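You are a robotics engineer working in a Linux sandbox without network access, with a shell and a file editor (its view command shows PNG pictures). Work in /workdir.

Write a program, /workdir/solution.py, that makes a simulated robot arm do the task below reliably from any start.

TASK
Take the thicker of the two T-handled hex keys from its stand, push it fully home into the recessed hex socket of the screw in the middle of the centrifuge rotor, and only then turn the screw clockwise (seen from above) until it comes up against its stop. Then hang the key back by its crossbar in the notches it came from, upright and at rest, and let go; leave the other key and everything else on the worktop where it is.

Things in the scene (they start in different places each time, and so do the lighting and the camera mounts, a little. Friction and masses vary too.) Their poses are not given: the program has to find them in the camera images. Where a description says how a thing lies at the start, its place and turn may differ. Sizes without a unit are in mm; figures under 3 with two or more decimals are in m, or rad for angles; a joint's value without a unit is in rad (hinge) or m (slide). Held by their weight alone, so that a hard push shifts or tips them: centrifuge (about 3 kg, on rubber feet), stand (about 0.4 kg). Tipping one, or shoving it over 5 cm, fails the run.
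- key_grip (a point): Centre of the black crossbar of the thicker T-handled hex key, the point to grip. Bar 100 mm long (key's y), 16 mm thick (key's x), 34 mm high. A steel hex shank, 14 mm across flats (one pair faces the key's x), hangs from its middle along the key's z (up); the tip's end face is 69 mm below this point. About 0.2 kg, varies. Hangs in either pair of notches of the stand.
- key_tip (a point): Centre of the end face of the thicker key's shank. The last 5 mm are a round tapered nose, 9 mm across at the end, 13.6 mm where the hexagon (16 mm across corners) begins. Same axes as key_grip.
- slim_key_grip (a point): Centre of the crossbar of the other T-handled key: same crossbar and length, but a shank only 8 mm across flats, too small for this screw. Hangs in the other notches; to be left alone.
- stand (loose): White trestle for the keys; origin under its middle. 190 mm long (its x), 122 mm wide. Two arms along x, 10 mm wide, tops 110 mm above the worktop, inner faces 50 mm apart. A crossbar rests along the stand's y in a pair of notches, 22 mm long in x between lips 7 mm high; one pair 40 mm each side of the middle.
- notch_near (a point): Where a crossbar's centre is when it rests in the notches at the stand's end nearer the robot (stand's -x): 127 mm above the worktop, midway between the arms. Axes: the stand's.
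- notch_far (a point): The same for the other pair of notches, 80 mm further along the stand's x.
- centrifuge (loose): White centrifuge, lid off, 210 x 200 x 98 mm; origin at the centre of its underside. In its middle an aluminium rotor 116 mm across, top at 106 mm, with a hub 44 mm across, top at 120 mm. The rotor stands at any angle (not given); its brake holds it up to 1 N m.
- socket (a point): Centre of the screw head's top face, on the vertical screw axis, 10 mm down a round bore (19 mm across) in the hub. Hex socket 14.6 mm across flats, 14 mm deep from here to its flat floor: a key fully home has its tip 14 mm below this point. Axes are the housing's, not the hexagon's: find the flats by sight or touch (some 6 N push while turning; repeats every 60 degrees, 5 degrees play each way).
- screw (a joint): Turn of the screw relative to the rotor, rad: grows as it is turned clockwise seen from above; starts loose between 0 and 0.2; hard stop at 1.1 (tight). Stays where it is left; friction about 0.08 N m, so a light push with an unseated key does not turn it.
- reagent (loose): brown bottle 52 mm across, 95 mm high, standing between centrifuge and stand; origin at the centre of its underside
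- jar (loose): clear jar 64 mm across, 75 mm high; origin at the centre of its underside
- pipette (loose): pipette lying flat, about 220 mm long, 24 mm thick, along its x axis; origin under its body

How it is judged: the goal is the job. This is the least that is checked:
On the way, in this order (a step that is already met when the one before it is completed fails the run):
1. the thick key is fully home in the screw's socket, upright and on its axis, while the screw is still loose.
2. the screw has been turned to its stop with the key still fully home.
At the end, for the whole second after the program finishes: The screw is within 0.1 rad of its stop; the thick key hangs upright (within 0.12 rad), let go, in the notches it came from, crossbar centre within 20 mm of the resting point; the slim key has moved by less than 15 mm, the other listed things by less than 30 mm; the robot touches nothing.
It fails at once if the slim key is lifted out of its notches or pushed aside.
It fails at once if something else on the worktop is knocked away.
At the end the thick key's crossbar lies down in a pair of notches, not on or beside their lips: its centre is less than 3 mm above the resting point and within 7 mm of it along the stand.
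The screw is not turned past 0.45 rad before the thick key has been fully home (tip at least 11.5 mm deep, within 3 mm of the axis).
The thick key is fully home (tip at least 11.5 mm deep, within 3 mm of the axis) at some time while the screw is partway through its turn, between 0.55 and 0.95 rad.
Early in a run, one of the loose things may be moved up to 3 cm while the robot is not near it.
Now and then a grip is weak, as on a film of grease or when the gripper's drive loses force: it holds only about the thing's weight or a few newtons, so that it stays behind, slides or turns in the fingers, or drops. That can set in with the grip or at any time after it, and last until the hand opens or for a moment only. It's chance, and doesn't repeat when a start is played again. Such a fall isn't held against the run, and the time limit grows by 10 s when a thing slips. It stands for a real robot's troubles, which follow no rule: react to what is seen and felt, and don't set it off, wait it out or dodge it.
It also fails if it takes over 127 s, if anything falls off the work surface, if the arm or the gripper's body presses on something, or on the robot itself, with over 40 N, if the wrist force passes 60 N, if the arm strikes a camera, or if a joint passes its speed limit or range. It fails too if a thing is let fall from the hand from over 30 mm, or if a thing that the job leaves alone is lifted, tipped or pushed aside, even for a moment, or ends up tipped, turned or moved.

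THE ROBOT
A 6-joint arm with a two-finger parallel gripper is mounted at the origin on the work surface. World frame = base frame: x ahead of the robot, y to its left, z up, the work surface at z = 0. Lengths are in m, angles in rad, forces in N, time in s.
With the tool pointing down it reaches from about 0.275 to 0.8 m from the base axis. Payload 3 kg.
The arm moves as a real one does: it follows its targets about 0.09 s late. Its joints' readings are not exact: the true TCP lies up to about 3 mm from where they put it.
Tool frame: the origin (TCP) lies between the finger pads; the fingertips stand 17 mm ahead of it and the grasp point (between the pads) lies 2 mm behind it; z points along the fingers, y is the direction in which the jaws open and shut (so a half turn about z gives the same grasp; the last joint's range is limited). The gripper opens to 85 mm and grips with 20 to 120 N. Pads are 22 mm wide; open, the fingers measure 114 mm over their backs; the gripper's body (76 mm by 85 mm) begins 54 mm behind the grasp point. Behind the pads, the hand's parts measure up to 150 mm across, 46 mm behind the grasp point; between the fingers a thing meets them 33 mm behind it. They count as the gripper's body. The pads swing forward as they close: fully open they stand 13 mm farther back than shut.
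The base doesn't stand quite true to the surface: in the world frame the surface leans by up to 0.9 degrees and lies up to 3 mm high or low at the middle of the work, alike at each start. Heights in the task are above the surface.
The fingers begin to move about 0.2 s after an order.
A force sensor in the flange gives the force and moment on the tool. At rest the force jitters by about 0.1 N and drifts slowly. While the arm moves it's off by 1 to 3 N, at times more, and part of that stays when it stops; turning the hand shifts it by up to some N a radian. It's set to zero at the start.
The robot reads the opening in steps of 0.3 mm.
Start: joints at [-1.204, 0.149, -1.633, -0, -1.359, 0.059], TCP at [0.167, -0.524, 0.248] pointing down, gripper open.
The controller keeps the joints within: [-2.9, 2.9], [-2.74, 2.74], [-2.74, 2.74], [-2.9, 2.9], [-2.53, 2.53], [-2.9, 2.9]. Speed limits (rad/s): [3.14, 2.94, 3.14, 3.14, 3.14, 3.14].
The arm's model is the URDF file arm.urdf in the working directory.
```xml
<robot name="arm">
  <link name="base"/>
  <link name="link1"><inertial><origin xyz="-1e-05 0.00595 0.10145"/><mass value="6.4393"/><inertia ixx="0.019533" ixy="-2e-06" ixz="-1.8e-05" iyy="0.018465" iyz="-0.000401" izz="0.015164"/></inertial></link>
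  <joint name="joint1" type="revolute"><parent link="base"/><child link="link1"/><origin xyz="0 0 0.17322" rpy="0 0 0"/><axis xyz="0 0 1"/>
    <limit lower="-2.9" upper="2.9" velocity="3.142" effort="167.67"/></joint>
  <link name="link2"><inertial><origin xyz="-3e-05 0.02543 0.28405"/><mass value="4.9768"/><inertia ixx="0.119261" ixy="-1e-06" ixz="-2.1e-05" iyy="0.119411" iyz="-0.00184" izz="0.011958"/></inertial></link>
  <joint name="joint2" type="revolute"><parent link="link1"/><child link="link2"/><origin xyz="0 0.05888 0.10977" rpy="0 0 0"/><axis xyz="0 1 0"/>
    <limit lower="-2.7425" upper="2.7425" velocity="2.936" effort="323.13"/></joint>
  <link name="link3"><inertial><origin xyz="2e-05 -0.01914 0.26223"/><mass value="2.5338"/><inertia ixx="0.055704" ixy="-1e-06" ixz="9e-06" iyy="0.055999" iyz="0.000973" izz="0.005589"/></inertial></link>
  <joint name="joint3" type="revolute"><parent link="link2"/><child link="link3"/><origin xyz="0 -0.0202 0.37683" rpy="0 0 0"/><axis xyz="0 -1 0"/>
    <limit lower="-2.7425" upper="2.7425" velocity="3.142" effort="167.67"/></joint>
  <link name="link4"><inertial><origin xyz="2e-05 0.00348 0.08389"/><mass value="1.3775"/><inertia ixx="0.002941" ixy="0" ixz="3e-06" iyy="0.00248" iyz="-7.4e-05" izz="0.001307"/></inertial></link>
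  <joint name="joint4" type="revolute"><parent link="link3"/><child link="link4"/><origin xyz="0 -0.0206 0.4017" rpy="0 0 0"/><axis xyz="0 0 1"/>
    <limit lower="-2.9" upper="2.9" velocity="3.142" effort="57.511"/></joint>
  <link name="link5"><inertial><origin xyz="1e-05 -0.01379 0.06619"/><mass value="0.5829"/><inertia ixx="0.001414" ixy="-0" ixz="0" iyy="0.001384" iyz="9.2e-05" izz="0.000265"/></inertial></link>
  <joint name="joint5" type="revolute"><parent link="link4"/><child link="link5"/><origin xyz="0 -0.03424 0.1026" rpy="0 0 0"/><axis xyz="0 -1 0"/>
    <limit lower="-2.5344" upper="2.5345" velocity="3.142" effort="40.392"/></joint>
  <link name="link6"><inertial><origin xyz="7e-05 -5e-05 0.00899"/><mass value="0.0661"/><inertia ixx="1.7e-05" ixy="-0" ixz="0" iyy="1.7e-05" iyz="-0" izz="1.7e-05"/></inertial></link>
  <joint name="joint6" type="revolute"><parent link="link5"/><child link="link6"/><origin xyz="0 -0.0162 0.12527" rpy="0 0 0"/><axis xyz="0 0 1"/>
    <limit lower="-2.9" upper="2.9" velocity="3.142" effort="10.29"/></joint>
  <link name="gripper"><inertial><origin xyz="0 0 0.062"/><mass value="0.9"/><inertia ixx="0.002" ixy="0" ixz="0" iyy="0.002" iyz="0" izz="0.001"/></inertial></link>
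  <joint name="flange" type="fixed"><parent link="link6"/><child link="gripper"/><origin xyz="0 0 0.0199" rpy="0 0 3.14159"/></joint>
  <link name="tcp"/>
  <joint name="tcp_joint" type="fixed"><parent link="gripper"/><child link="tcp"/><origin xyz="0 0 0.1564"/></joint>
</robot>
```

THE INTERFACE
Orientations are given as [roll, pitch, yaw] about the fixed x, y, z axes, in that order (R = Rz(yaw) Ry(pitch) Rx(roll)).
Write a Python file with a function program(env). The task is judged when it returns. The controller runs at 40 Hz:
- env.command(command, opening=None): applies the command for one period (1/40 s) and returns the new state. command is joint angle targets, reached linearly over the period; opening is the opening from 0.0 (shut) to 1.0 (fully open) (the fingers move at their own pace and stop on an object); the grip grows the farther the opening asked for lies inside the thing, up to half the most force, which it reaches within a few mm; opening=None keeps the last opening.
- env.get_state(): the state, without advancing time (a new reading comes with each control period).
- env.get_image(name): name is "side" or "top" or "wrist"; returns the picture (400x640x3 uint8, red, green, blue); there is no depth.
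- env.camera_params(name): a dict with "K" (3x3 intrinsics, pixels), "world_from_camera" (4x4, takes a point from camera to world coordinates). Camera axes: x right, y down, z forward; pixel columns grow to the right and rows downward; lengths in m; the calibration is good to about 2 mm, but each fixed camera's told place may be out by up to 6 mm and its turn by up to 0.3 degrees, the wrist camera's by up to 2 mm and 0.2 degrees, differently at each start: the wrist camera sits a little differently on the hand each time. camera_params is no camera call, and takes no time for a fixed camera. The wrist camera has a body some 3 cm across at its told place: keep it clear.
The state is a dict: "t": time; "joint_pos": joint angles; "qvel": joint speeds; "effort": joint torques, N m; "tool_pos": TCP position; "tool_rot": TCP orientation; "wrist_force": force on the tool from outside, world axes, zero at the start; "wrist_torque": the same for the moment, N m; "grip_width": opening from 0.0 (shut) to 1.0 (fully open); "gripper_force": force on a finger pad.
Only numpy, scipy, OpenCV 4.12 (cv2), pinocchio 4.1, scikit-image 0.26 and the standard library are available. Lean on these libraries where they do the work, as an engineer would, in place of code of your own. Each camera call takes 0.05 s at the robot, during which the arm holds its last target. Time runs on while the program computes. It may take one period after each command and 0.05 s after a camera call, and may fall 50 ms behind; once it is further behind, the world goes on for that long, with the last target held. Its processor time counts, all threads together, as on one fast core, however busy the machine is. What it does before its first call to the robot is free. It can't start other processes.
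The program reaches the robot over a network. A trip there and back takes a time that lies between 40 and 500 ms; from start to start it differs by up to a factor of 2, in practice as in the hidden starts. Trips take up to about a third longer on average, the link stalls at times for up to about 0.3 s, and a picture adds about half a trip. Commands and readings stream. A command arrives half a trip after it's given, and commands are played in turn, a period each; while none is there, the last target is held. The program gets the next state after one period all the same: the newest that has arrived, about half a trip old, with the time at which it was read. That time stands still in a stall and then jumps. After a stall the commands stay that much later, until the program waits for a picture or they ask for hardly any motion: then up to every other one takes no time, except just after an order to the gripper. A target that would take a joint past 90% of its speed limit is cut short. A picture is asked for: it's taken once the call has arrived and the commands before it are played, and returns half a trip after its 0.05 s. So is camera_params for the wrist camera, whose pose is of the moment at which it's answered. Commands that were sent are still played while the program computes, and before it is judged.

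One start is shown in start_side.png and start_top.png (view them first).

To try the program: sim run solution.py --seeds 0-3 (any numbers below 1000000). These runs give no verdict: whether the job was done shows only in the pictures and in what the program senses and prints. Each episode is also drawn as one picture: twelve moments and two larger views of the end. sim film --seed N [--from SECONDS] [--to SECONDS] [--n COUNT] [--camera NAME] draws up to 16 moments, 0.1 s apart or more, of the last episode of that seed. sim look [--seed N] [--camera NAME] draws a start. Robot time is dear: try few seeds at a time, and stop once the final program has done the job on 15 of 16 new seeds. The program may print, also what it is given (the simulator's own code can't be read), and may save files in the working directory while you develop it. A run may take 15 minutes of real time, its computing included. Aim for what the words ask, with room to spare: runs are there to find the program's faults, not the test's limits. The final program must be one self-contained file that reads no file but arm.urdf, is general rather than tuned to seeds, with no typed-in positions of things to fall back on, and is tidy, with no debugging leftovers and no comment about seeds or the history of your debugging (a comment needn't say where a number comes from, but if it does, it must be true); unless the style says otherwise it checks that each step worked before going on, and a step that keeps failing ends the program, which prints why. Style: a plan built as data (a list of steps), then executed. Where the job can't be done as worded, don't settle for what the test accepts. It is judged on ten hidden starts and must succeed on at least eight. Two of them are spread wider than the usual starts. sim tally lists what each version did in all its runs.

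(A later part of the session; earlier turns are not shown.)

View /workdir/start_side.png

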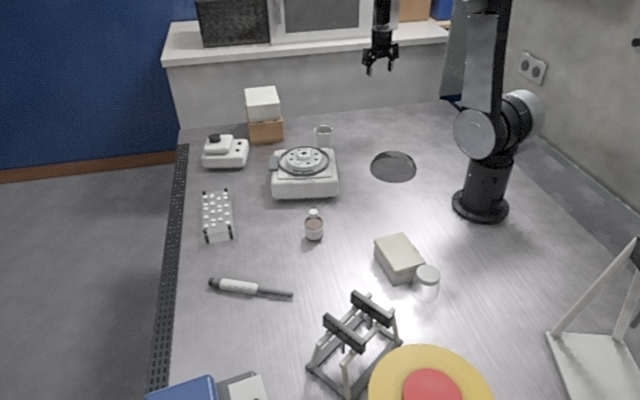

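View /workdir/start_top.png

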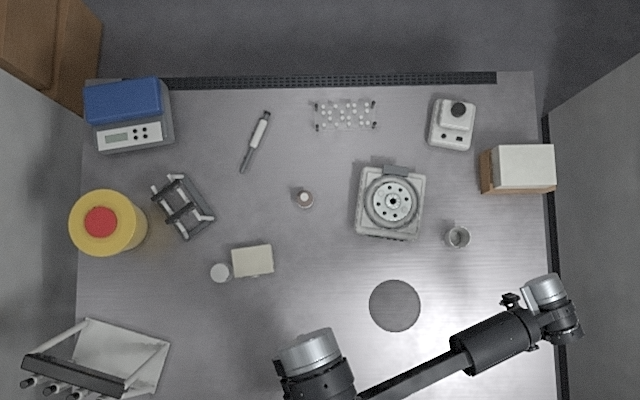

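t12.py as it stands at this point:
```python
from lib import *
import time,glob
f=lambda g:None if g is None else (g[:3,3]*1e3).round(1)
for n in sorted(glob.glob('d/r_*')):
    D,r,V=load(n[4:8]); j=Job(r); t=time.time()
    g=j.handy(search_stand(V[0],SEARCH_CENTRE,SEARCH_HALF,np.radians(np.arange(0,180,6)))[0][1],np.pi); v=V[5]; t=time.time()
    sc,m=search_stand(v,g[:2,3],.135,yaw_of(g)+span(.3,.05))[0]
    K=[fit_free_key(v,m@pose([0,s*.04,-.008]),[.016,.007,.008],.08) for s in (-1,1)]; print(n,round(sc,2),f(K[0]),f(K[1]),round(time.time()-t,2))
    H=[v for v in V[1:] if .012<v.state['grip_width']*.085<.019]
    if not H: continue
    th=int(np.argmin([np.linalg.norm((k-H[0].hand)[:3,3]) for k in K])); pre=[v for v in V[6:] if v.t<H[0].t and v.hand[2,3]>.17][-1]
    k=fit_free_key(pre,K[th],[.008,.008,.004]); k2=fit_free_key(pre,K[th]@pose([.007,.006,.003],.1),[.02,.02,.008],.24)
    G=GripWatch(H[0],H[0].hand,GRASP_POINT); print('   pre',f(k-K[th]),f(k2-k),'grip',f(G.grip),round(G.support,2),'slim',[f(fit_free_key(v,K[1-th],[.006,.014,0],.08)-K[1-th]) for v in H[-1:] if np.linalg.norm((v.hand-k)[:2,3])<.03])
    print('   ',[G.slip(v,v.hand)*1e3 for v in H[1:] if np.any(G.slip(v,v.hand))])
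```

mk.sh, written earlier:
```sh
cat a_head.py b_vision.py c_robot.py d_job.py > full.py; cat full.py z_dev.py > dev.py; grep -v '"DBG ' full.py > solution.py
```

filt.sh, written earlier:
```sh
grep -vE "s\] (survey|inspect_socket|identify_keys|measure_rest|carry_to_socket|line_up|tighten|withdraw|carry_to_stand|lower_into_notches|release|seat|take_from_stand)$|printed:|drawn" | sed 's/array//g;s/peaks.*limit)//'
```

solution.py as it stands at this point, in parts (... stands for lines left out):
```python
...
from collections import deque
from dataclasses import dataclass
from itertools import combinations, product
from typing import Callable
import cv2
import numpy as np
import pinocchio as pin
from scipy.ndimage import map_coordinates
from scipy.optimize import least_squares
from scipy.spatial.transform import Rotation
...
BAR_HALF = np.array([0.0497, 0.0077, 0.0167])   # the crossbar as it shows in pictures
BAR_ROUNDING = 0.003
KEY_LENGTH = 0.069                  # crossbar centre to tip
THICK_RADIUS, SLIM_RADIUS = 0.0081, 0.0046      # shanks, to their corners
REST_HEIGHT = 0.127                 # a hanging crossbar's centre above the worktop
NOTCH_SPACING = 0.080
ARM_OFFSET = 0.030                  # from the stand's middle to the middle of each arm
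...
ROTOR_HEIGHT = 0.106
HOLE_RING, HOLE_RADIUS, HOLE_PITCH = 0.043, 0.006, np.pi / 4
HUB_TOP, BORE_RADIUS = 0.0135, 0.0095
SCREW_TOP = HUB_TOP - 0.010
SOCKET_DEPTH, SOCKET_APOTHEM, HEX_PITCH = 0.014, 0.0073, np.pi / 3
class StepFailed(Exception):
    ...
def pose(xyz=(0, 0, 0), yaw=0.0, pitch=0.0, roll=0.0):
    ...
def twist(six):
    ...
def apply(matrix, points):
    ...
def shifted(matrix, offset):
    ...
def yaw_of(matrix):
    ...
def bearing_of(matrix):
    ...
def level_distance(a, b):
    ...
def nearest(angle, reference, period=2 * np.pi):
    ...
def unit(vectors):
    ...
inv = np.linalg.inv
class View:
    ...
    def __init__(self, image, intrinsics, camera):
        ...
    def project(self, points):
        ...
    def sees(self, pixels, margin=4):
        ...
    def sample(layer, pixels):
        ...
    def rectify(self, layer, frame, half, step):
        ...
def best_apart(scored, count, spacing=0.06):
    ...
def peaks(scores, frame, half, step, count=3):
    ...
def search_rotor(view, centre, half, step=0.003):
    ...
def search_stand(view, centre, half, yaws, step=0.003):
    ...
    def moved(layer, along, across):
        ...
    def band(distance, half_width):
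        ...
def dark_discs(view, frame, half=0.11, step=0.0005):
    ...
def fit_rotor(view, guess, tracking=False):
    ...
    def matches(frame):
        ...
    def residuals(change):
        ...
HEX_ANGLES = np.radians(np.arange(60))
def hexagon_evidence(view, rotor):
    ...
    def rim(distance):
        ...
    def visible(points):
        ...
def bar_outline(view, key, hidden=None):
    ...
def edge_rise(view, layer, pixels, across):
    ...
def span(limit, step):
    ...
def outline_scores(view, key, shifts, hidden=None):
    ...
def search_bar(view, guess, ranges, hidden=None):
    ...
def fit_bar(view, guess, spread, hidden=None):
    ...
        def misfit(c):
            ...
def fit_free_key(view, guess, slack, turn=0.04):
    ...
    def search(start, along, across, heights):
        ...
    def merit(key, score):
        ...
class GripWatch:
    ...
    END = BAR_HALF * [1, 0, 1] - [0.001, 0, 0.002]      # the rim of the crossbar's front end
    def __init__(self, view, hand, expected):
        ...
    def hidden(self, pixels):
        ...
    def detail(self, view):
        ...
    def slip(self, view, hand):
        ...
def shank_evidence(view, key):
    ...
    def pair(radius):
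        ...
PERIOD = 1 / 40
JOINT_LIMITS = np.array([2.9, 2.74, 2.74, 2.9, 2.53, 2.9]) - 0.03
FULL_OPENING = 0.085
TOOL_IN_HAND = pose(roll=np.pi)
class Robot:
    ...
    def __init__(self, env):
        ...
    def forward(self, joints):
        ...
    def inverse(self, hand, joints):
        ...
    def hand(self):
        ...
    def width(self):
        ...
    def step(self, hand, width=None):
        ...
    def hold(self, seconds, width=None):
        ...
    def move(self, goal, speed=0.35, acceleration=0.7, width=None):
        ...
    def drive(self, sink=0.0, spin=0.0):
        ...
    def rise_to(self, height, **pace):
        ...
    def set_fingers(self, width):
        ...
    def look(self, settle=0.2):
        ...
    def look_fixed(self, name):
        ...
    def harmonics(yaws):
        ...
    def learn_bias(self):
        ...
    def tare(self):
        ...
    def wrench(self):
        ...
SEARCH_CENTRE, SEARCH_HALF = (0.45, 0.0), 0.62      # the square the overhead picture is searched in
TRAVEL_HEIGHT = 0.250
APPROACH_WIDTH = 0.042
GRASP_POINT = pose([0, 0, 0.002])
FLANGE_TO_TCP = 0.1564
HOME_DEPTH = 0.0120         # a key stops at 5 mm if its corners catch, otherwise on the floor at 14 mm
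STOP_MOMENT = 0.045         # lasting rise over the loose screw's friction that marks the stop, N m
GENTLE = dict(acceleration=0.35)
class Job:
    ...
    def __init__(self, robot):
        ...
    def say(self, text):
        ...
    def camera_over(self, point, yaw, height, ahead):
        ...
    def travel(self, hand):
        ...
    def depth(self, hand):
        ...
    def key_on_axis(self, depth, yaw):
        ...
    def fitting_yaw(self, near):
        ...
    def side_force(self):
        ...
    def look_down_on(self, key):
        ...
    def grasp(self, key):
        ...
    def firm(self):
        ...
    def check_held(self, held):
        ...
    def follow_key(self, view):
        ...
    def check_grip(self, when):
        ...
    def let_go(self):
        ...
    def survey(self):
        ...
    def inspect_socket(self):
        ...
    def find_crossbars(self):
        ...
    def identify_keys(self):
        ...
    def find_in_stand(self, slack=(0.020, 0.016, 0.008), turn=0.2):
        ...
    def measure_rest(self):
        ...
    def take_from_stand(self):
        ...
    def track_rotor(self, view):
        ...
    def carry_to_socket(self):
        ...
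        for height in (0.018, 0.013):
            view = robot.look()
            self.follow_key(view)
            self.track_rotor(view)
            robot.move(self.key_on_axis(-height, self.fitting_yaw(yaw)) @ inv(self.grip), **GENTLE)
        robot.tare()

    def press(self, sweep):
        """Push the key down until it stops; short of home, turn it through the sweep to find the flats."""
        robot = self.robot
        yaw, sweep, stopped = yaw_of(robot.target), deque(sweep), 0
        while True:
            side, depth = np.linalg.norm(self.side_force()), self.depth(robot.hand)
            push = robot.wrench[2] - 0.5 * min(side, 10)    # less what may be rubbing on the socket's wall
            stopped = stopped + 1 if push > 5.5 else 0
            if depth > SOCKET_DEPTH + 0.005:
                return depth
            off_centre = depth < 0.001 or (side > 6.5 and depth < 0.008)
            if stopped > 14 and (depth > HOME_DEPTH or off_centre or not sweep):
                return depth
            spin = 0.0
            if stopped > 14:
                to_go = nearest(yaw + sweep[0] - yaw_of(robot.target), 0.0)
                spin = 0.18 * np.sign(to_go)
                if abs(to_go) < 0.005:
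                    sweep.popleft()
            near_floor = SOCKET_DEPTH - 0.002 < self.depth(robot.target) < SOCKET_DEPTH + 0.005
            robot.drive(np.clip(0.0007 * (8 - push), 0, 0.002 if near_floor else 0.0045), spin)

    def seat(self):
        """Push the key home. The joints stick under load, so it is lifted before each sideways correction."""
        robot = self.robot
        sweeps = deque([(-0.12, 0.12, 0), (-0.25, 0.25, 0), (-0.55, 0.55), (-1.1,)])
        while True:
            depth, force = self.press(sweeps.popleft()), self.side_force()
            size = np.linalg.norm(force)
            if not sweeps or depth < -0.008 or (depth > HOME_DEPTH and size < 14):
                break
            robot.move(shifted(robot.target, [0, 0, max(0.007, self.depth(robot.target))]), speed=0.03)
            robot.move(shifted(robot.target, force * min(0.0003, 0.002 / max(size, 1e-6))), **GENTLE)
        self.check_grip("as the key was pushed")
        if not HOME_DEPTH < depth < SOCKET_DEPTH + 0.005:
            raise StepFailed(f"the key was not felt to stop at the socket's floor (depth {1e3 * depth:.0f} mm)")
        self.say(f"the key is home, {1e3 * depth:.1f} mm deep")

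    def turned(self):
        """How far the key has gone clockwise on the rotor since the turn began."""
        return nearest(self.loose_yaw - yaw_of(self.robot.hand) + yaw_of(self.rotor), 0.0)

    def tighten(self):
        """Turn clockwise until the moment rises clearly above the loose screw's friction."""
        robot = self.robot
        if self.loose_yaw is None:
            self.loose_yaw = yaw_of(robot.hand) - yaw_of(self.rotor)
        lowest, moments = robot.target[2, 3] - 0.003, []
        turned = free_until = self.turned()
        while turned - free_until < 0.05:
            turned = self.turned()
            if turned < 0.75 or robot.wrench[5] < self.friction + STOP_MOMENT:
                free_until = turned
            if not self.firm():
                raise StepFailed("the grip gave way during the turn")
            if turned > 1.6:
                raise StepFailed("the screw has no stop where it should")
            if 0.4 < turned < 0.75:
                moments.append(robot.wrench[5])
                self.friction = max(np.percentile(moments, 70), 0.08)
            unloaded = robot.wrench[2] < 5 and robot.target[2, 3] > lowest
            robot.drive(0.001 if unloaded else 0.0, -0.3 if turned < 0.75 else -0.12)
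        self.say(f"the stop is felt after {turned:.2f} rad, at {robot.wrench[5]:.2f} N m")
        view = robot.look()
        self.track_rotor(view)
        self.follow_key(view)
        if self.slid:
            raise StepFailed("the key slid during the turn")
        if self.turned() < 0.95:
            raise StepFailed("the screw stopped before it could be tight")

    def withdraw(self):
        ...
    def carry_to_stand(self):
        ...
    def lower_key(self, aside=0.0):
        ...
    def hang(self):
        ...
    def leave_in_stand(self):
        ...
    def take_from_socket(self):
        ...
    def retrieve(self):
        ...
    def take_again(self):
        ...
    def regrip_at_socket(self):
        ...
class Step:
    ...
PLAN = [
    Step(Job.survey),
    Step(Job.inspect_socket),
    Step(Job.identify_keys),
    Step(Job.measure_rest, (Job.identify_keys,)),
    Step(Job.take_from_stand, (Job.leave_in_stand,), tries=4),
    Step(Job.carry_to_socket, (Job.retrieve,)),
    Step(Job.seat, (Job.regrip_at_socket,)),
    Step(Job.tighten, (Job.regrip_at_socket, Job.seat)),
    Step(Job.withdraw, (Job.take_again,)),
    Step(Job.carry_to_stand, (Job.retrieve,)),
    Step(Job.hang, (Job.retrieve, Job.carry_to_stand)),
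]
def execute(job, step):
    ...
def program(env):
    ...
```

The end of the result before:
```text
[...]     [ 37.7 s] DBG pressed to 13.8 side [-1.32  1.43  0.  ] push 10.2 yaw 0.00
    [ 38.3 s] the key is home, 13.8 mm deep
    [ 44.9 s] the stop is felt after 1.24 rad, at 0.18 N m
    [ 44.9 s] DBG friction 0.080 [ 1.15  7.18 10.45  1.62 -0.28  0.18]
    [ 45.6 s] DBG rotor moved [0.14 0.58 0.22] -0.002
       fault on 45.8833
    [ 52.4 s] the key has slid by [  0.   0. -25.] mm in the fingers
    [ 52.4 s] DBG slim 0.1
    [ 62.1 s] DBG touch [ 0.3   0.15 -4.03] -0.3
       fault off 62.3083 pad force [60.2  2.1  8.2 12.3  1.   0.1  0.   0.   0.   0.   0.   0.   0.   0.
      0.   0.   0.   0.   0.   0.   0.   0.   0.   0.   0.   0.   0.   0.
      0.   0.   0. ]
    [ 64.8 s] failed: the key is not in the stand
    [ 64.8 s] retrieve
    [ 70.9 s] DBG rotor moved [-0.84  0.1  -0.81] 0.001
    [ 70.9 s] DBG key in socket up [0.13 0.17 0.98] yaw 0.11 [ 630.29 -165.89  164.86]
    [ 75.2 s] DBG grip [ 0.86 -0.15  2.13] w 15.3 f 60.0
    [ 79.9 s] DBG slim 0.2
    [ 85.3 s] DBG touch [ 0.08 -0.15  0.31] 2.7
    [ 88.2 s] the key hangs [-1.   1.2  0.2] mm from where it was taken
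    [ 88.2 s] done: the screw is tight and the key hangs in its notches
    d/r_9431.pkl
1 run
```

```bash
cd /workdir; python - <<'E'
s=open('d_job.py').read()
a=s.index("    def press("); b=s.index("    def turned(")
s=s[:a]+'''    def press(self, sweep):
        """Push the key down until it stops; short of home, turn it through the sweep to find the flats.

        Returns the depth reached and whether that is home.
        """
        robot = self.robot
        yaw, sweep, home = yaw_of(robot.target), deque(sweep), HOME_DEPTH
        stopped, stopped_at = 0, -np.inf
        while (depth := self.depth(robot.hand)) < SOCKET_DEPTH + 0.005:
            side = np.linalg.norm(self.side_force())
            push = robot.wrench[2] - 0.5 * min(side, 10)    # less what may be rubbing on the socket's wall
            if push > 5.5 and depth < stopped_at + 0.0007:
                stopped += 1
            else:
                stopped, stopped_at = 0, depth
            if push > 9 and depth < 0.0075:                 # caught on its corners: home is 9 mm further
                home = max(home, depth + 0.007)
            spin = 0.0
            if stopped > 12:
                off_centre = depth < 0.001 or (side > 6.5 and depth < 0.008)
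                if depth > home or off_centre or not sweep:
                    return depth, depth > home
                to_go = nearest(yaw + sweep[0] - yaw_of(robot.target), 0.0)
                spin = 0.18 * np.sign(to_go)
                if abs(to_go) < 0.005:
                    sweep.popleft()
            near_floor = SOCKET_DEPTH - 0.002 < self.depth(robot.target) < SOCKET_DEPTH + 0.005
            robot.drive(np.clip(0.0007 * (8 - push), 0, 0.002 if near_floor else 0.0045), spin)
        return depth, False

    def seat(self):
        """Push the key home. The joints stick under load, so it is lifted before each sideways correction."""
        robot = self.robot
        sweeps = deque([(-0.12, 0.12), (-0.55, 0.55), (-1.1,), (1.1,)])
        while True:
            depth, home = self.press(sweeps.popleft())
            force = self.side_force()
            size = np.linalg.norm(force)
            self.say(f"DBG pressed to {depth * 1e3:.1f} side {force} push {robot.wrench[2]:.1f} yaw {yaw_of(robot.target) - self.fitting_yaw(yaw_of(robot.target)):.2f}")
            if (home and size < 14) or not sweeps or not -0.008 < depth < SOCKET_DEPTH + 0.005:
                break
            robot.move(shifted(robot.target, [0, 0, max(0.007, self.depth(robot.target))]), speed=0.03)
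            robot.move(shifted(robot.target, force * min(0.0003, 0.002 / max(size, 1e-6))), **GENTLE)
        self.check_grip("as the key was pushed")
        if not home:
            raise StepFailed(f"the key was not felt to stop on the socket's floor (depth {1e3 * depth:.0f} mm)")
        self.say(f"the key is home, {1e3 * depth:.1f} mm deep")

'''+s[b:]
s=s.replace("if turned > 1.6:","if turned > 1.7:")
open('d_job.py','w').write(s)
E
sh mk.sh; (cat dev.py; cat <<'E'
_i=Job.inspect_socket
def bad(self): _i(self); self.flats+=0.45
PLAN[1]=Step(bad)
E
) > f_f.py; sim run f_f.py --seeds 14 | sh filt.sh; python t12.py 2>&1 | tail -50; sed -n '/^# -* the job/,$p' solution.py
```

```text
seed 14: ran (67.96 s, 2.16 s of it while the program computed)
  : {'wrist_N': 14.91, 'joint_speed': 0.53}
    [  0.2 s] bad
    [ 10.2 s] DBG rotor [ 560.92 -221.05  100.47] flats 12 [14 10 12]
    [ 17.9 s] DBG shanks [-0.79  0.23] [([511.77, 147.62, 125.75]), ([435.47, 124.12, 124.89])]
    [ 23.4 s] DBG grip [0.27 0.   1.92] w 15.3 f 59.7
    [ 28.7 s] DBG rotor moved [-0.32  0.28 -0.13] 0.000
    [ 30.5 s] DBG rotor moved [0.01 0.06 0.13] 0.001
    [ 38.9 s] DBG pressed to 12.0 side [-0.42 -1.13  0.  ] push 10.7 yaw -0.12
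    [ 39.7 s] the key is home, 12.0 mm deep
    [ 48.5 s] the stop is felt after 1.52 rad, at 0.18 N m
    [ 48.5 s] DBG friction 0.091 [-1.38 13.53  1.66  3.17  0.21  0.18]
    [ 49.2 s] DBG rotor moved [-0.15  1.53  0.13] 0.001
    [ 56.4 s] DBG slim 1.9
    [ 62.2 s] DBG touch [-0.13  0.31 -0.32] 2.3
    [ 65.4 s] the key hangs [0.1 0.2 1. ] mm from where it was taken
    [ 65.4 s] done: the screw is tight and the key hangs in its notches
    d/r_3802.pkl
1 run
Traceback (most recent call last):
  File "/workdir/t12.py", line 5, in <module>
    D,r,V=load(n[4:8]); j=Job(r); t=time.time()
          ~~~~^^^^^^^^
  File "/workdir/lib.py", line 9, in load
    D=pickle.load(open(f'd/r_{n}.pkl','rb')); r=Robot(Fake(D)); V=[]
                                                ~~~~~^^^^^^^^^
  File "/workdir/solution.py", line 456, in __init__
    self.step(self.target)
    ~~~~~~~~~^^^^^^^^^^^^^
  File "/workdir/solution.py", line 485, in step
    self.state = self.env.command(self.joints, None if width is None else width / FULL_OPENING)
                 ^^^^^^^^^^^^^^^^
AttributeError: 'Fake' object has no attribute 'command'
# ---------------------------------------------------------------- the job

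SEARCH_CENTRE, SEARCH_HALF = (0.45, 0.0), 0.62      # the square the overhead picture is searched in
TRAVEL_HEIGHT = 0.250
APPROACH_WIDTH = 0.042
GRASP_POINT = pose([0, 0, 0.002])
FLANGE_TO_TCP = 0.1564
HOME_DEPTH = 0.0120         # a key stops at 5 mm if its corners catch, otherwise on the floor at 14 mm
STOP_MOMENT = 0.045         # lasting rise over the loose screw's friction that marks the stop, N m
GENTLE = dict(acceleration=0.35)


class Job:
    """What is known about the scene, and the steps that act on it."""

    def __init__(self, robot):
        self.robot = robot
        self.rotor_guesses, self.stand_guesses = deque(), deque()
        self.rotor = None           # the rotor's pose
        self.flats = None           # which way on the rotor the socket's flats face
        self.lean = np.eye(4)       # how the worktop leans
        self.rest = None            # where the thick key belongs
        self.slim = None            # where the slim key hangs
        self.sighting = None        # where the thick key has just been seen in the stand
        self.grip = None            # the thick key's pose in the hand, while it is held
        self.watch = None           # follows that pose in the pictures
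        self.slid = False           # whether the key has slid since it was gripped
        self.calibrated = False     # whether the camera has been lined up with the jaws
        self.socket_yaw = None      # the key's yaw when it was last at the socket
        self.loose_yaw = None       # the key's yaw on the rotor before the screw was turned
        self.friction = 0.1         # the loose screw's moment, N m

    def say(self, text):
        print(f"[{self.robot.state['t']:5.1f} s] {text}")

    # -- where to put the hand

    def camera_over(self, point, yaw, height, ahead):
        """The hand's pose that puts the camera a given way ahead of the point."""
        camera = self.robot.camera[:3, 3]
        return pose([point[0], point[1], height], yaw) @ pose([ahead - camera[0], -camera[1], 0])

    def travel(self, hand):
        """Carry the key straight up, then over the worktop to above a pose of the hand."""
        self.robot.rise_to(TRAVEL_HEIGHT, **GENTLE)
        self.check_held(self.robot.width > 0.008)
        self.robot.move(shifted(hand, [0, 0, TRAVEL_HEIGHT - hand[2, 3]]))

    def depth(self, hand):
        """How far the key's tip is below the screw's top."""
        return self.rotor[2, 3] + SCREW_TOP - apply(hand @ self.grip, [0, 0, -KEY_LENGTH])[2]

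    def key_on_axis(self, depth, yaw):
        return pose(apply(self.rotor, [0, 0, SCREW_TOP - depth + KEY_LENGTH]), yaw)

    def fitting_yaw(self, near):
        """The yaw nearest the given one at which the key's flats match the socket's."""
        return nearest(yaw_of(self.rotor) + self.flats + np.pi / 2, near, HEX_PITCH)

    def side_force(self):
        """The level force on the key's tip, from the moment, which is the steadier reading."""
        moment = self.robot.wrench[3:]
        return np.array([-moment[1], moment[0], 0]) / (FLANGE_TO_TCP + KEY_LENGTH)

    # -- holding the key

    def look_down_on(self, key):
        """A picture from straight above a key's crossbar, with the hand empty."""
        hand = self.camera_over(key[:3, 3], yaw_of(key), key[2, 3] + 0.075, 0.038)
        self.robot.rise_to(hand[2, 3] - 0.020)
        self.robot.move(hand, width=APPROACH_WIDTH)
        return self.robot.look()

    def grasp(self, key):
        """Close the fingers on the crossbar's centre and measure how it sits between them."""
        robot = self.robot
        hand = key @ inv(GRASP_POINT)
        robot.move(hand @ pose([0, 0, 0.045]), **GENTLE)
        robot.move(hand, **GENTLE)
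        robot.tare()
        robot.set_fingers(0.0)
        view = robot.look(0)
        watch = GripWatch(view, robot.hand, GRASP_POINT)
        if watch.support < 0.4 or not self.firm():
            self.let_go()
            raise StepFailed("the fingers did not close firmly on the crossbar")
        if not self.calibrated:     # the jaws centre the bar, so an offset seen across them is the camera's
            across = pose([0, -watch.grip[1, 3], 0])
            robot.camera, watch.grip, self.calibrated = across @ robot.camera, across @ watch.grip, True
            self.rest, self.slim = self.rest @ across, self.slim @ across
        self.watch, self.grip, self.slid = watch, watch.grip, False

    def firm(self):
        return 0.012 < self.robot.width < 0.018 and self.robot.state["gripper_force"] > 20

    def check_held(self, held):
        if not held:
            self.grip = None
            raise StepFailed("the key has left the fingers")

    def follow_key(self, view):
        """Update the key's pose in the hand if the picture shows that it has slid."""
        self.check_held(self.robot.width > 0.008)
        slip = self.watch.slip(view, self.robot.hand)
        self.check_held(slip is not None or self.firm())
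        if slip is None:
            self.slid = True
            return
        grip = self.watch.grip @ pose(slip)
        change = (grip - self.grip)[:3, 3]
        if abs(change[0]) > 0.0015 or abs(change[2]) > 0.0035:
            self.grip, self.slid = grip, True
            self.say(f"the key has slid by {(change * 1e3).round(1)} mm in the fingers")

    def check_grip(self, when):
        self.follow_key(self.robot.look())
        if self.slid or not self.firm():
            raise StepFailed(f"the grip gave way {when}")

    def let_go(self):
        self.grip = None
        self.robot.set_fingers(APPROACH_WIDTH)

    # -- steps: finding things

    def survey(self):
        view = self.robot.look_fixed("top")
        rotors = search_rotor(view, SEARCH_CENTRE, SEARCH_HALF)
        stands = search_stand(view, SEARCH_CENTRE, SEARCH_HALF, np.radians(np.arange(0, 180, 6)))
        self.rotor_guesses = deque(frame for score, frame in rotors if score > 0.40)
        self.stand_guesses = deque(frame for score, frame in stands if score > 0.23)
        if not self.rotor_guesses or not self.stand_guesses:
            raise StepFailed("the overhead camera does not show both rotor and stand")

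    def inspect_socket(self):
        """Measure the rotor, and read the hexagon's turn from three sides, each differently lit."""
        robot = self.robot
        rotor = self.rotor_guesses[0]
        bearing = bearing_of(rotor)
        robot.learn_bias()
        robot.rise_to(0.21)
        robot.move(self.camera_over(rotor[:3, 3], bearing - 0.5, 0.21, 0.030), width=APPROACH_WIDTH)
        rotor = fit_rotor(robot.look(), rotor)
        if rotor is None:
            self.rotor_guesses.rotate(-1)
            raise StepFailed("no rotor under the wrist camera")
        evidence = []
        for turn in (-0.3, 0.7, 1.7):
            robot.move(self.camera_over(rotor[:3, 3], bearing + turn, rotor[2, 3] + 0.055, 0.016))
            view = robot.look()
            robot.learn_bias()
            seen = fit_rotor(view, rotor)
            if seen is not None:
                rotor = seen
                evidence.append(hexagon_evidence(view, rotor))
        if len(evidence) < 2:
            raise StepFailed("the rotor could not be measured from close by")
        self.rotor, self.flats = rotor, HEX_ANGLES[np.argmax(np.sum(evidence, axis=0))]

    def find_crossbars(self):
        """Both crossbars' poses; a miss is tried again from another viewpoint."""
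        robot = self.robot
        middle = self.stand_guesses[0]
        for height, ahead in ((0.24, 0.040), (0.21, 0.036)):
            yaw = nearest(yaw_of(middle), bearing_of(middle) + 0.9, np.pi)
            robot.rise_to(0.19)
            robot.move(self.camera_over(middle[:3, 3], yaw, height, ahead))
            view = robot.look()
            robot.learn_bias()
            score, middle = search_stand(view, middle[:2, 3], 0.135, yaw + span(0.3, 0.05))[0]
            if score < 0.25:
                break
            keys = [fit_free_key(view, middle @ pose([0, side * NOTCH_SPACING / 2, -BAR_HALF[2] / 2]),
                                 [0.016, 0.007, 0.008], 0.08) for side in (-1, 1)]
            if all(key is not None for key in keys) and abs((keys[0] - keys[1])[2, 3]) < 0.004:
                return keys
        self.stand_guesses.rotate(-1)
        raise StepFailed("no pair of crossbars under the wrist camera")

    def identify_keys(self):
        """Look under each crossbar from beyond the other one, and compare the shanks."""
        robot = self.robot
        keys = self.find_crossbars()
        evidence = np.zeros(2)
        for beyond, ahead in ((1.5, 0.035), (1.7, 0.055), (1.3, 0.020)):
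            for far, near in ((0, 1), (1, 0)):
                point = keys[far][:3, 3] + beyond * (keys[near] - keys[far])[:3, 3]
                robot.move(self.camera_over(point, yaw_of(keys[0]), point[2] + 0.085, ahead))
                view = robot.look()
                seen = fit_free_key(view, keys[near], [0.003, 0.003, 0], 0)
                drift = np.zeros(3) if seen is None or level_distance(seen, keys[near]) > 0.003 \
                    else (seen - keys[near])[:3, 3]
                evidence[far] += shank_evidence(view, shifted(keys[far], drift))
            if np.ptp(evidence) > 0.45:
                break
        else:
            raise StepFailed("the two shanks cannot be told apart")
        self.rest, self.slim = keys[np.argmax(evidence)], keys[np.argmin(evidence)]
        way = (self.rest + self.slim)[:3, 3] / 2 - self.rotor[:3, 3] - [0, 0, REST_HEIGHT - ROTOR_HEIGHT]
        self.lean = twist([0, 0, 0, *np.cross(way, [0, 0, 1]) * way[2] / np.sum(way[:2] ** 2)])

    # -- steps: taking the key

    def find_in_stand(self, slack=(0.020, 0.016, 0.008), turn=0.2):
        key = fit_free_key(self.look_down_on(self.rest), self.rest, slack, turn)
        if key is None:
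            raise StepFailed("the key is not in the stand")
        return pose(key[:3, 3]) @ self.lean @ pose(yaw=yaw_of(key))

    def measure_rest(self):
        self.rest = self.sighting = self.find_in_stand((0.008, 0.008, 0.004), 0.04)

    def take_from_stand(self):
        key, self.sighting = self.find_in_stand() if self.sighting is None else self.sighting, None
        self.grasp(key)
        self.robot.move(shifted(self.robot.target, [0, 0, 0.020]), **GENTLE)
        self.check_grip("as the key was lifted")

    # -- steps: at the centrifuge

    def track_rotor(self, view):
        rotor = fit_rotor(view, self.rotor, tracking=True)
        rotor = fit_rotor(view, self.rotor) if rotor is None else rotor
        if rotor is None:
            raise StepFailed("the rotor cannot be seen")
        self.rotor = rotor

    def carry_to_socket(self):
        """Bring the tip over the bore, correcting twice by what the camera sees of rotor and key."""
        robot = self.robot
        yaw = self.socket_yaw = self.fitting_yaw(bearing_of(self.rotor) + 1.3)
        self.travel(self.key_on_axis(0, yaw) @ inv(self.grip))
        for height in (0.018, 0.013):
            view = robot.look()
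            self.follow_key(view)
            self.track_rotor(view)
            robot.move(self.key_on_axis(-height, self.fitting_yaw(yaw)) @ inv(self.grip), **GENTLE)
        robot.tare()

    def press(self, sweep):
        """Push the key down until it stops; short of home, turn it through the sweep to find the flats.

        Returns the depth reached and whether that is home.
        """
        robot = self.robot
        yaw, sweep, home = yaw_of(robot.target), deque(sweep), HOME_DEPTH
        stopped, stopped_at = 0, -np.inf
        while (depth := self.depth(robot.hand)) < SOCKET_DEPTH + 0.005:
            side = np.linalg.norm(self.side_force())
            push = robot.wrench[2] - 0.5 * min(side, 10)    # less what may be rubbing on the socket's wall
            if push > 5.5 and depth < stopped_at + 0.0007:
                stopped += 1
            else:
                stopped, stopped_at = 0, depth
            if push > 9 and depth < 0.0075:                 # caught on its corners: home is 9 mm further
                home = max(home, depth + 0.007)
            spin = 0.0
            if stopped > 12:
                off_centre = depth < 0.001 or (side > 6.5 and depth < 0.008)
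                if depth > home or off_centre or not sweep:
                    return depth, depth > home
                to_go = nearest(yaw + sweep[0] - yaw_of(robot.target), 0.0)
                spin = 0.18 * np.sign(to_go)
                if abs(to_go) < 0.005:
                    sweep.popleft()
            near_floor = SOCKET_DEPTH - 0.002 < self.depth(robot.target) < SOCKET_DEPTH + 0.005
            robot.drive(np.clip(0.0007 * (8 - push), 0, 0.002 if near_floor else 0.0045), spin)
        return depth, False

    def seat(self):
        """Push the key home. The joints stick under load, so it is lifted before each sideways correction."""
        robot = self.robot
        sweeps = deque([(-0.12, 0.12), (-0.55, 0.55), (-1.1,), (1.1,)])
        while True:
            depth, home = self.press(sweeps.popleft())
            force = self.side_force()
            size = np.linalg.norm(force)
            if (home and size < 14) or not sweeps or not -0.008 < depth < SOCKET_DEPTH + 0.005:
                break
            robot.move(shifted(robot.target, [0, 0, max(0.007, self.depth(robot.target))]), speed=0.03)
            robot.move(shifted(robot.target, force * min(0.0003, 0.002 / max(size, 1e-6))), **GENTLE)
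        self.check_grip("as the key was pushed")
        if not home:
            raise StepFailed(f"the key was not felt to stop on the socket's floor (depth {1e3 * depth:.0f} mm)")
        self.say(f"the key is home, {1e3 * depth:.1f} mm deep")

    def turned(self):
        """How far the key has gone clockwise on the rotor since the turn began."""
        return nearest(self.loose_yaw - yaw_of(self.robot.hand) + yaw_of(self.rotor), 0.0)

    def tighten(self):
        """Turn clockwise until the moment rises clearly above the loose screw's friction."""
        robot = self.robot
        if self.loose_yaw is None:
            self.loose_yaw = yaw_of(robot.hand) - yaw_of(self.rotor)
        lowest, moments = robot.target[2, 3] - 0.003, []
        turned = free_until = self.turned()
        while turned - free_until < 0.05:
            turned = self.turned()
            if turned < 0.75 or robot.wrench[5] < self.friction + STOP_MOMENT:
                free_until = turned
            if not self.firm():
                raise StepFailed("the grip gave way during the turn")
            if turned > 1.7:
                raise StepFailed("the screw has no stop where it should")
            if 0.4 < turned < 0.75:
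                moments.append(robot.wrench[5])
                self.friction = max(np.percentile(moments, 70), 0.08)
            unloaded = robot.wrench[2] < 5 and robot.target[2, 3] > lowest
            robot.drive(0.001 if unloaded else 0.0, -0.3 if turned < 0.75 else -0.12)
        self.say(f"the stop is felt after {turned:.2f} rad, at {robot.wrench[5]:.2f} N m")
        view = robot.look()
        self.track_rotor(view)
        self.follow_key(view)
        if self.slid:
            raise StepFailed("the key slid during the turn")
        if self.turned() < 0.95:
            raise StepFailed("the screw stopped before it could be tight")

    def withdraw(self):
        """Turn back within the socket's play, then draw the key out, checking it while still in the bore."""
        robot = self.robot
        for _ in range(round(0.2 / 0.15 / PERIOD)):
            if robot.wrench[5] < 0.03:
                break
            robot.drive(spin=0.15)
        self.socket_yaw = yaw_of(robot.target)
        robot.move(shifted(robot.target, [0, 0, self.depth(robot.target) + 0.001]), speed=0.03)
        self.check_grip("as the key was drawn out")
        robot.move(shifted(robot.target, [0, 0, 0.016]), speed=0.05)

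    # -- steps: hanging the key back

    def carry_to_stand(self):
        """Bring the key over its notches; the slim key shows whether the stand has shifted."""
        self.travel(self.rest @ inv(self.grip))
        view = self.robot.look()
        self.follow_key(view)
        slim = fit_free_key(view, self.slim, [0.004, 0.014, 0], 0.08)
        aside = 0.0 if slim is None else (inv(self.slim) @ slim)[1, 3]
        if abs(aside) > 0.005:
            self.rest, self.slim = self.rest @ pose([0, aside, 0]), self.slim @ pose([0, aside, 0])

    def lower_key(self, aside=0.0):
        """Lower the key until the stand bears it; returns how far above its resting height that is."""
        robot = self.robot
        hand = self.rest @ pose([0, aside, 0]) @ inv(self.grip)
        robot.move(shifted(hand, [0, 0, 0.018 if self.slid else 0.011]), **GENTLE)
        robot.tare()
        while robot.wrench[2] < 2.0 and robot.hand[2, 3] > hand[2, 3] - 0.004:
            robot.drive(sink=0.0035 if robot.target[2, 3] > hand[2, 3] + 0.001 else 0.0017)
        height = (robot.hand - hand)[2, 3]
        robot.move(robot.hand)
        return height

    def hang(self):
        """Set the crossbar down in the notches, off their lips, let go, and see that it hangs there."""
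        for aside in (0.0, 0.003, -0.003):
            if self.lower_key(aside) < 0.004 or self.slid:
                break
            self.robot.move(shifted(self.robot.target, [0, 0, 0.006]), **GENTLE)
        self.let_go()
        key = self.find_in_stand()
        error = (inv(self.rest) @ key)[:3, 3]
        if np.any(np.abs(error) > [0.010, 0.005, 0.0025]):
            self.sighting = key
            raise StepFailed(f"the key lies {(error * 1e3).round()} mm from its resting point")
        self.say(f"the key hangs {(error * 1e3).round(1)} mm from where it was taken")

    # -- recoveries: the stand and the socket are the two places where the key can be gripped afresh

    def leave_in_stand(self):
        if self.grip is not None:
            if level_distance(self.robot.target, self.rest) > 0.03:
                self.carry_to_stand()
            if (self.robot.hand @ self.grip)[2, 3] > self.rest[2, 3] + 0.004:
                self.lower_key()
        self.let_go()

    def take_from_socket(self):
        """Grip the key where it stands, leaning, in the socket, and set it upright."""
        robot = self.robot
        if level_distance(robot.hand, self.rotor) < 0.02:
            self.socket_yaw = yaw_of(robot.hand)
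        key = self.key_on_axis(SOCKET_DEPTH - 0.004, self.socket_yaw)
        view = self.look_down_on(key)
        self.track_rotor(view)
        for slack, turn in (((0.024, 0.024, 0.004), 0.48), ((0.005, 0.005, 0.008), 0.04)):
            key = fit_free_key(view, key, slack, turn)
            if key is None:
                raise StepFailed("the key is not in the socket")
            up = unit(key[:3, 3] - apply(self.rotor, [0, 0, SCREW_TOP - 0.008]))
            key = twist([*key[:3, 3], *np.cross([0, 0, 1], up)]) @ pose(yaw=yaw_of(key))
        self.grasp(key)
        robot.move(self.key_on_axis(self.depth(robot.hand) - 0.002, yaw_of(key)) @ inv(self.grip), **GENTLE)

    def retrieve(self):
        """If the key has been lost, take it up from the stand or the socket, the nearer first."""
        if self.grip is not None:
            return
        self.let_go()
        places = [(self.rest, self.take_from_stand), (self.rotor, self.take_from_socket)]
        reasons = []
        for _, take in sorted(places, key=lambda place: level_distance(place[0], self.robot.hand)):
            try:
                return take()
            except StepFailed as failure:
                reasons.append(str(failure))
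                if self.grip is not None:
                    raise
        raise StepFailed(" and ".join(reasons))

    def take_again(self):
        """Set a key that is coming out of the socket down in it again, and grip it afresh."""
        if self.grip is not None:
            self.press(())
        self.let_go()
        self.take_from_socket()

    def regrip_at_socket(self):
        """Get a fresh, firm grip, ending with the key in or just above the socket."""
        robot = self.robot
        if self.grip is not None:
            depth = self.depth(robot.hand) if level_distance(robot.hand, self.rotor) < 0.03 else -np.inf
            sound = self.firm() and not self.slid
            if depth > (0.009 if sound else 0.0):
                self.let_go()
            elif sound:
                self.carry_to_socket()
            else:
                self.leave_in_stand()
        self.retrieve()
        if level_distance(robot.hand, self.rotor) > 0.03:
            self.carry_to_socket()


# ---------------------------------------------------------------- the plan

@dataclass(frozen=True)
class Step:
    """An action that checks its own outcome, and what to do before trying it again."""
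    action: Callable
    recovery: tuple = ()
    tries: int = 3


PLAN = [
    Step(Job.survey),
    Step(Job.inspect_socket),
    Step(Job.identify_keys),
    Step(Job.measure_rest, (Job.identify_keys,)),
    Step(Job.take_from_stand, (Job.leave_in_stand,), tries=4),
    Step(Job.carry_to_socket, (Job.retrieve,)),
    Step(Job.seat, (Job.regrip_at_socket,)),
    Step(Job.tighten, (Job.regrip_at_socket, Job.seat)),
    Step(Job.withdraw, (Job.take_again,)),
    Step(Job.carry_to_stand, (Job.retrieve,)),
    Step(Job.hang, (Job.retrieve, Job.carry_to_stand)),
]


def execute(job, step):
    """Run a step, recovering and trying again when it fails; returns the last failure, if it never worked."""
    for attempt in range(step.tries):
        try:
            for action in (*(step.recovery if attempt else ()), step.action):
                job.say(action.__name__)
                action(job)
            return None
        except StepFailed as error:
            job.say(f"failed: {error}")
            failure = error
    return failure


def program(env):
    job = Job(Robot(env))
    for step in PLAN:
        failure = execute(job, step)
        if failure is not None:
            job.say(f"giving up: {step.action.__name__} failed {step.tries} times, lastly because {failure}")
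            return
    job.say("done: the screw is tight and the key hangs in its notches")
```

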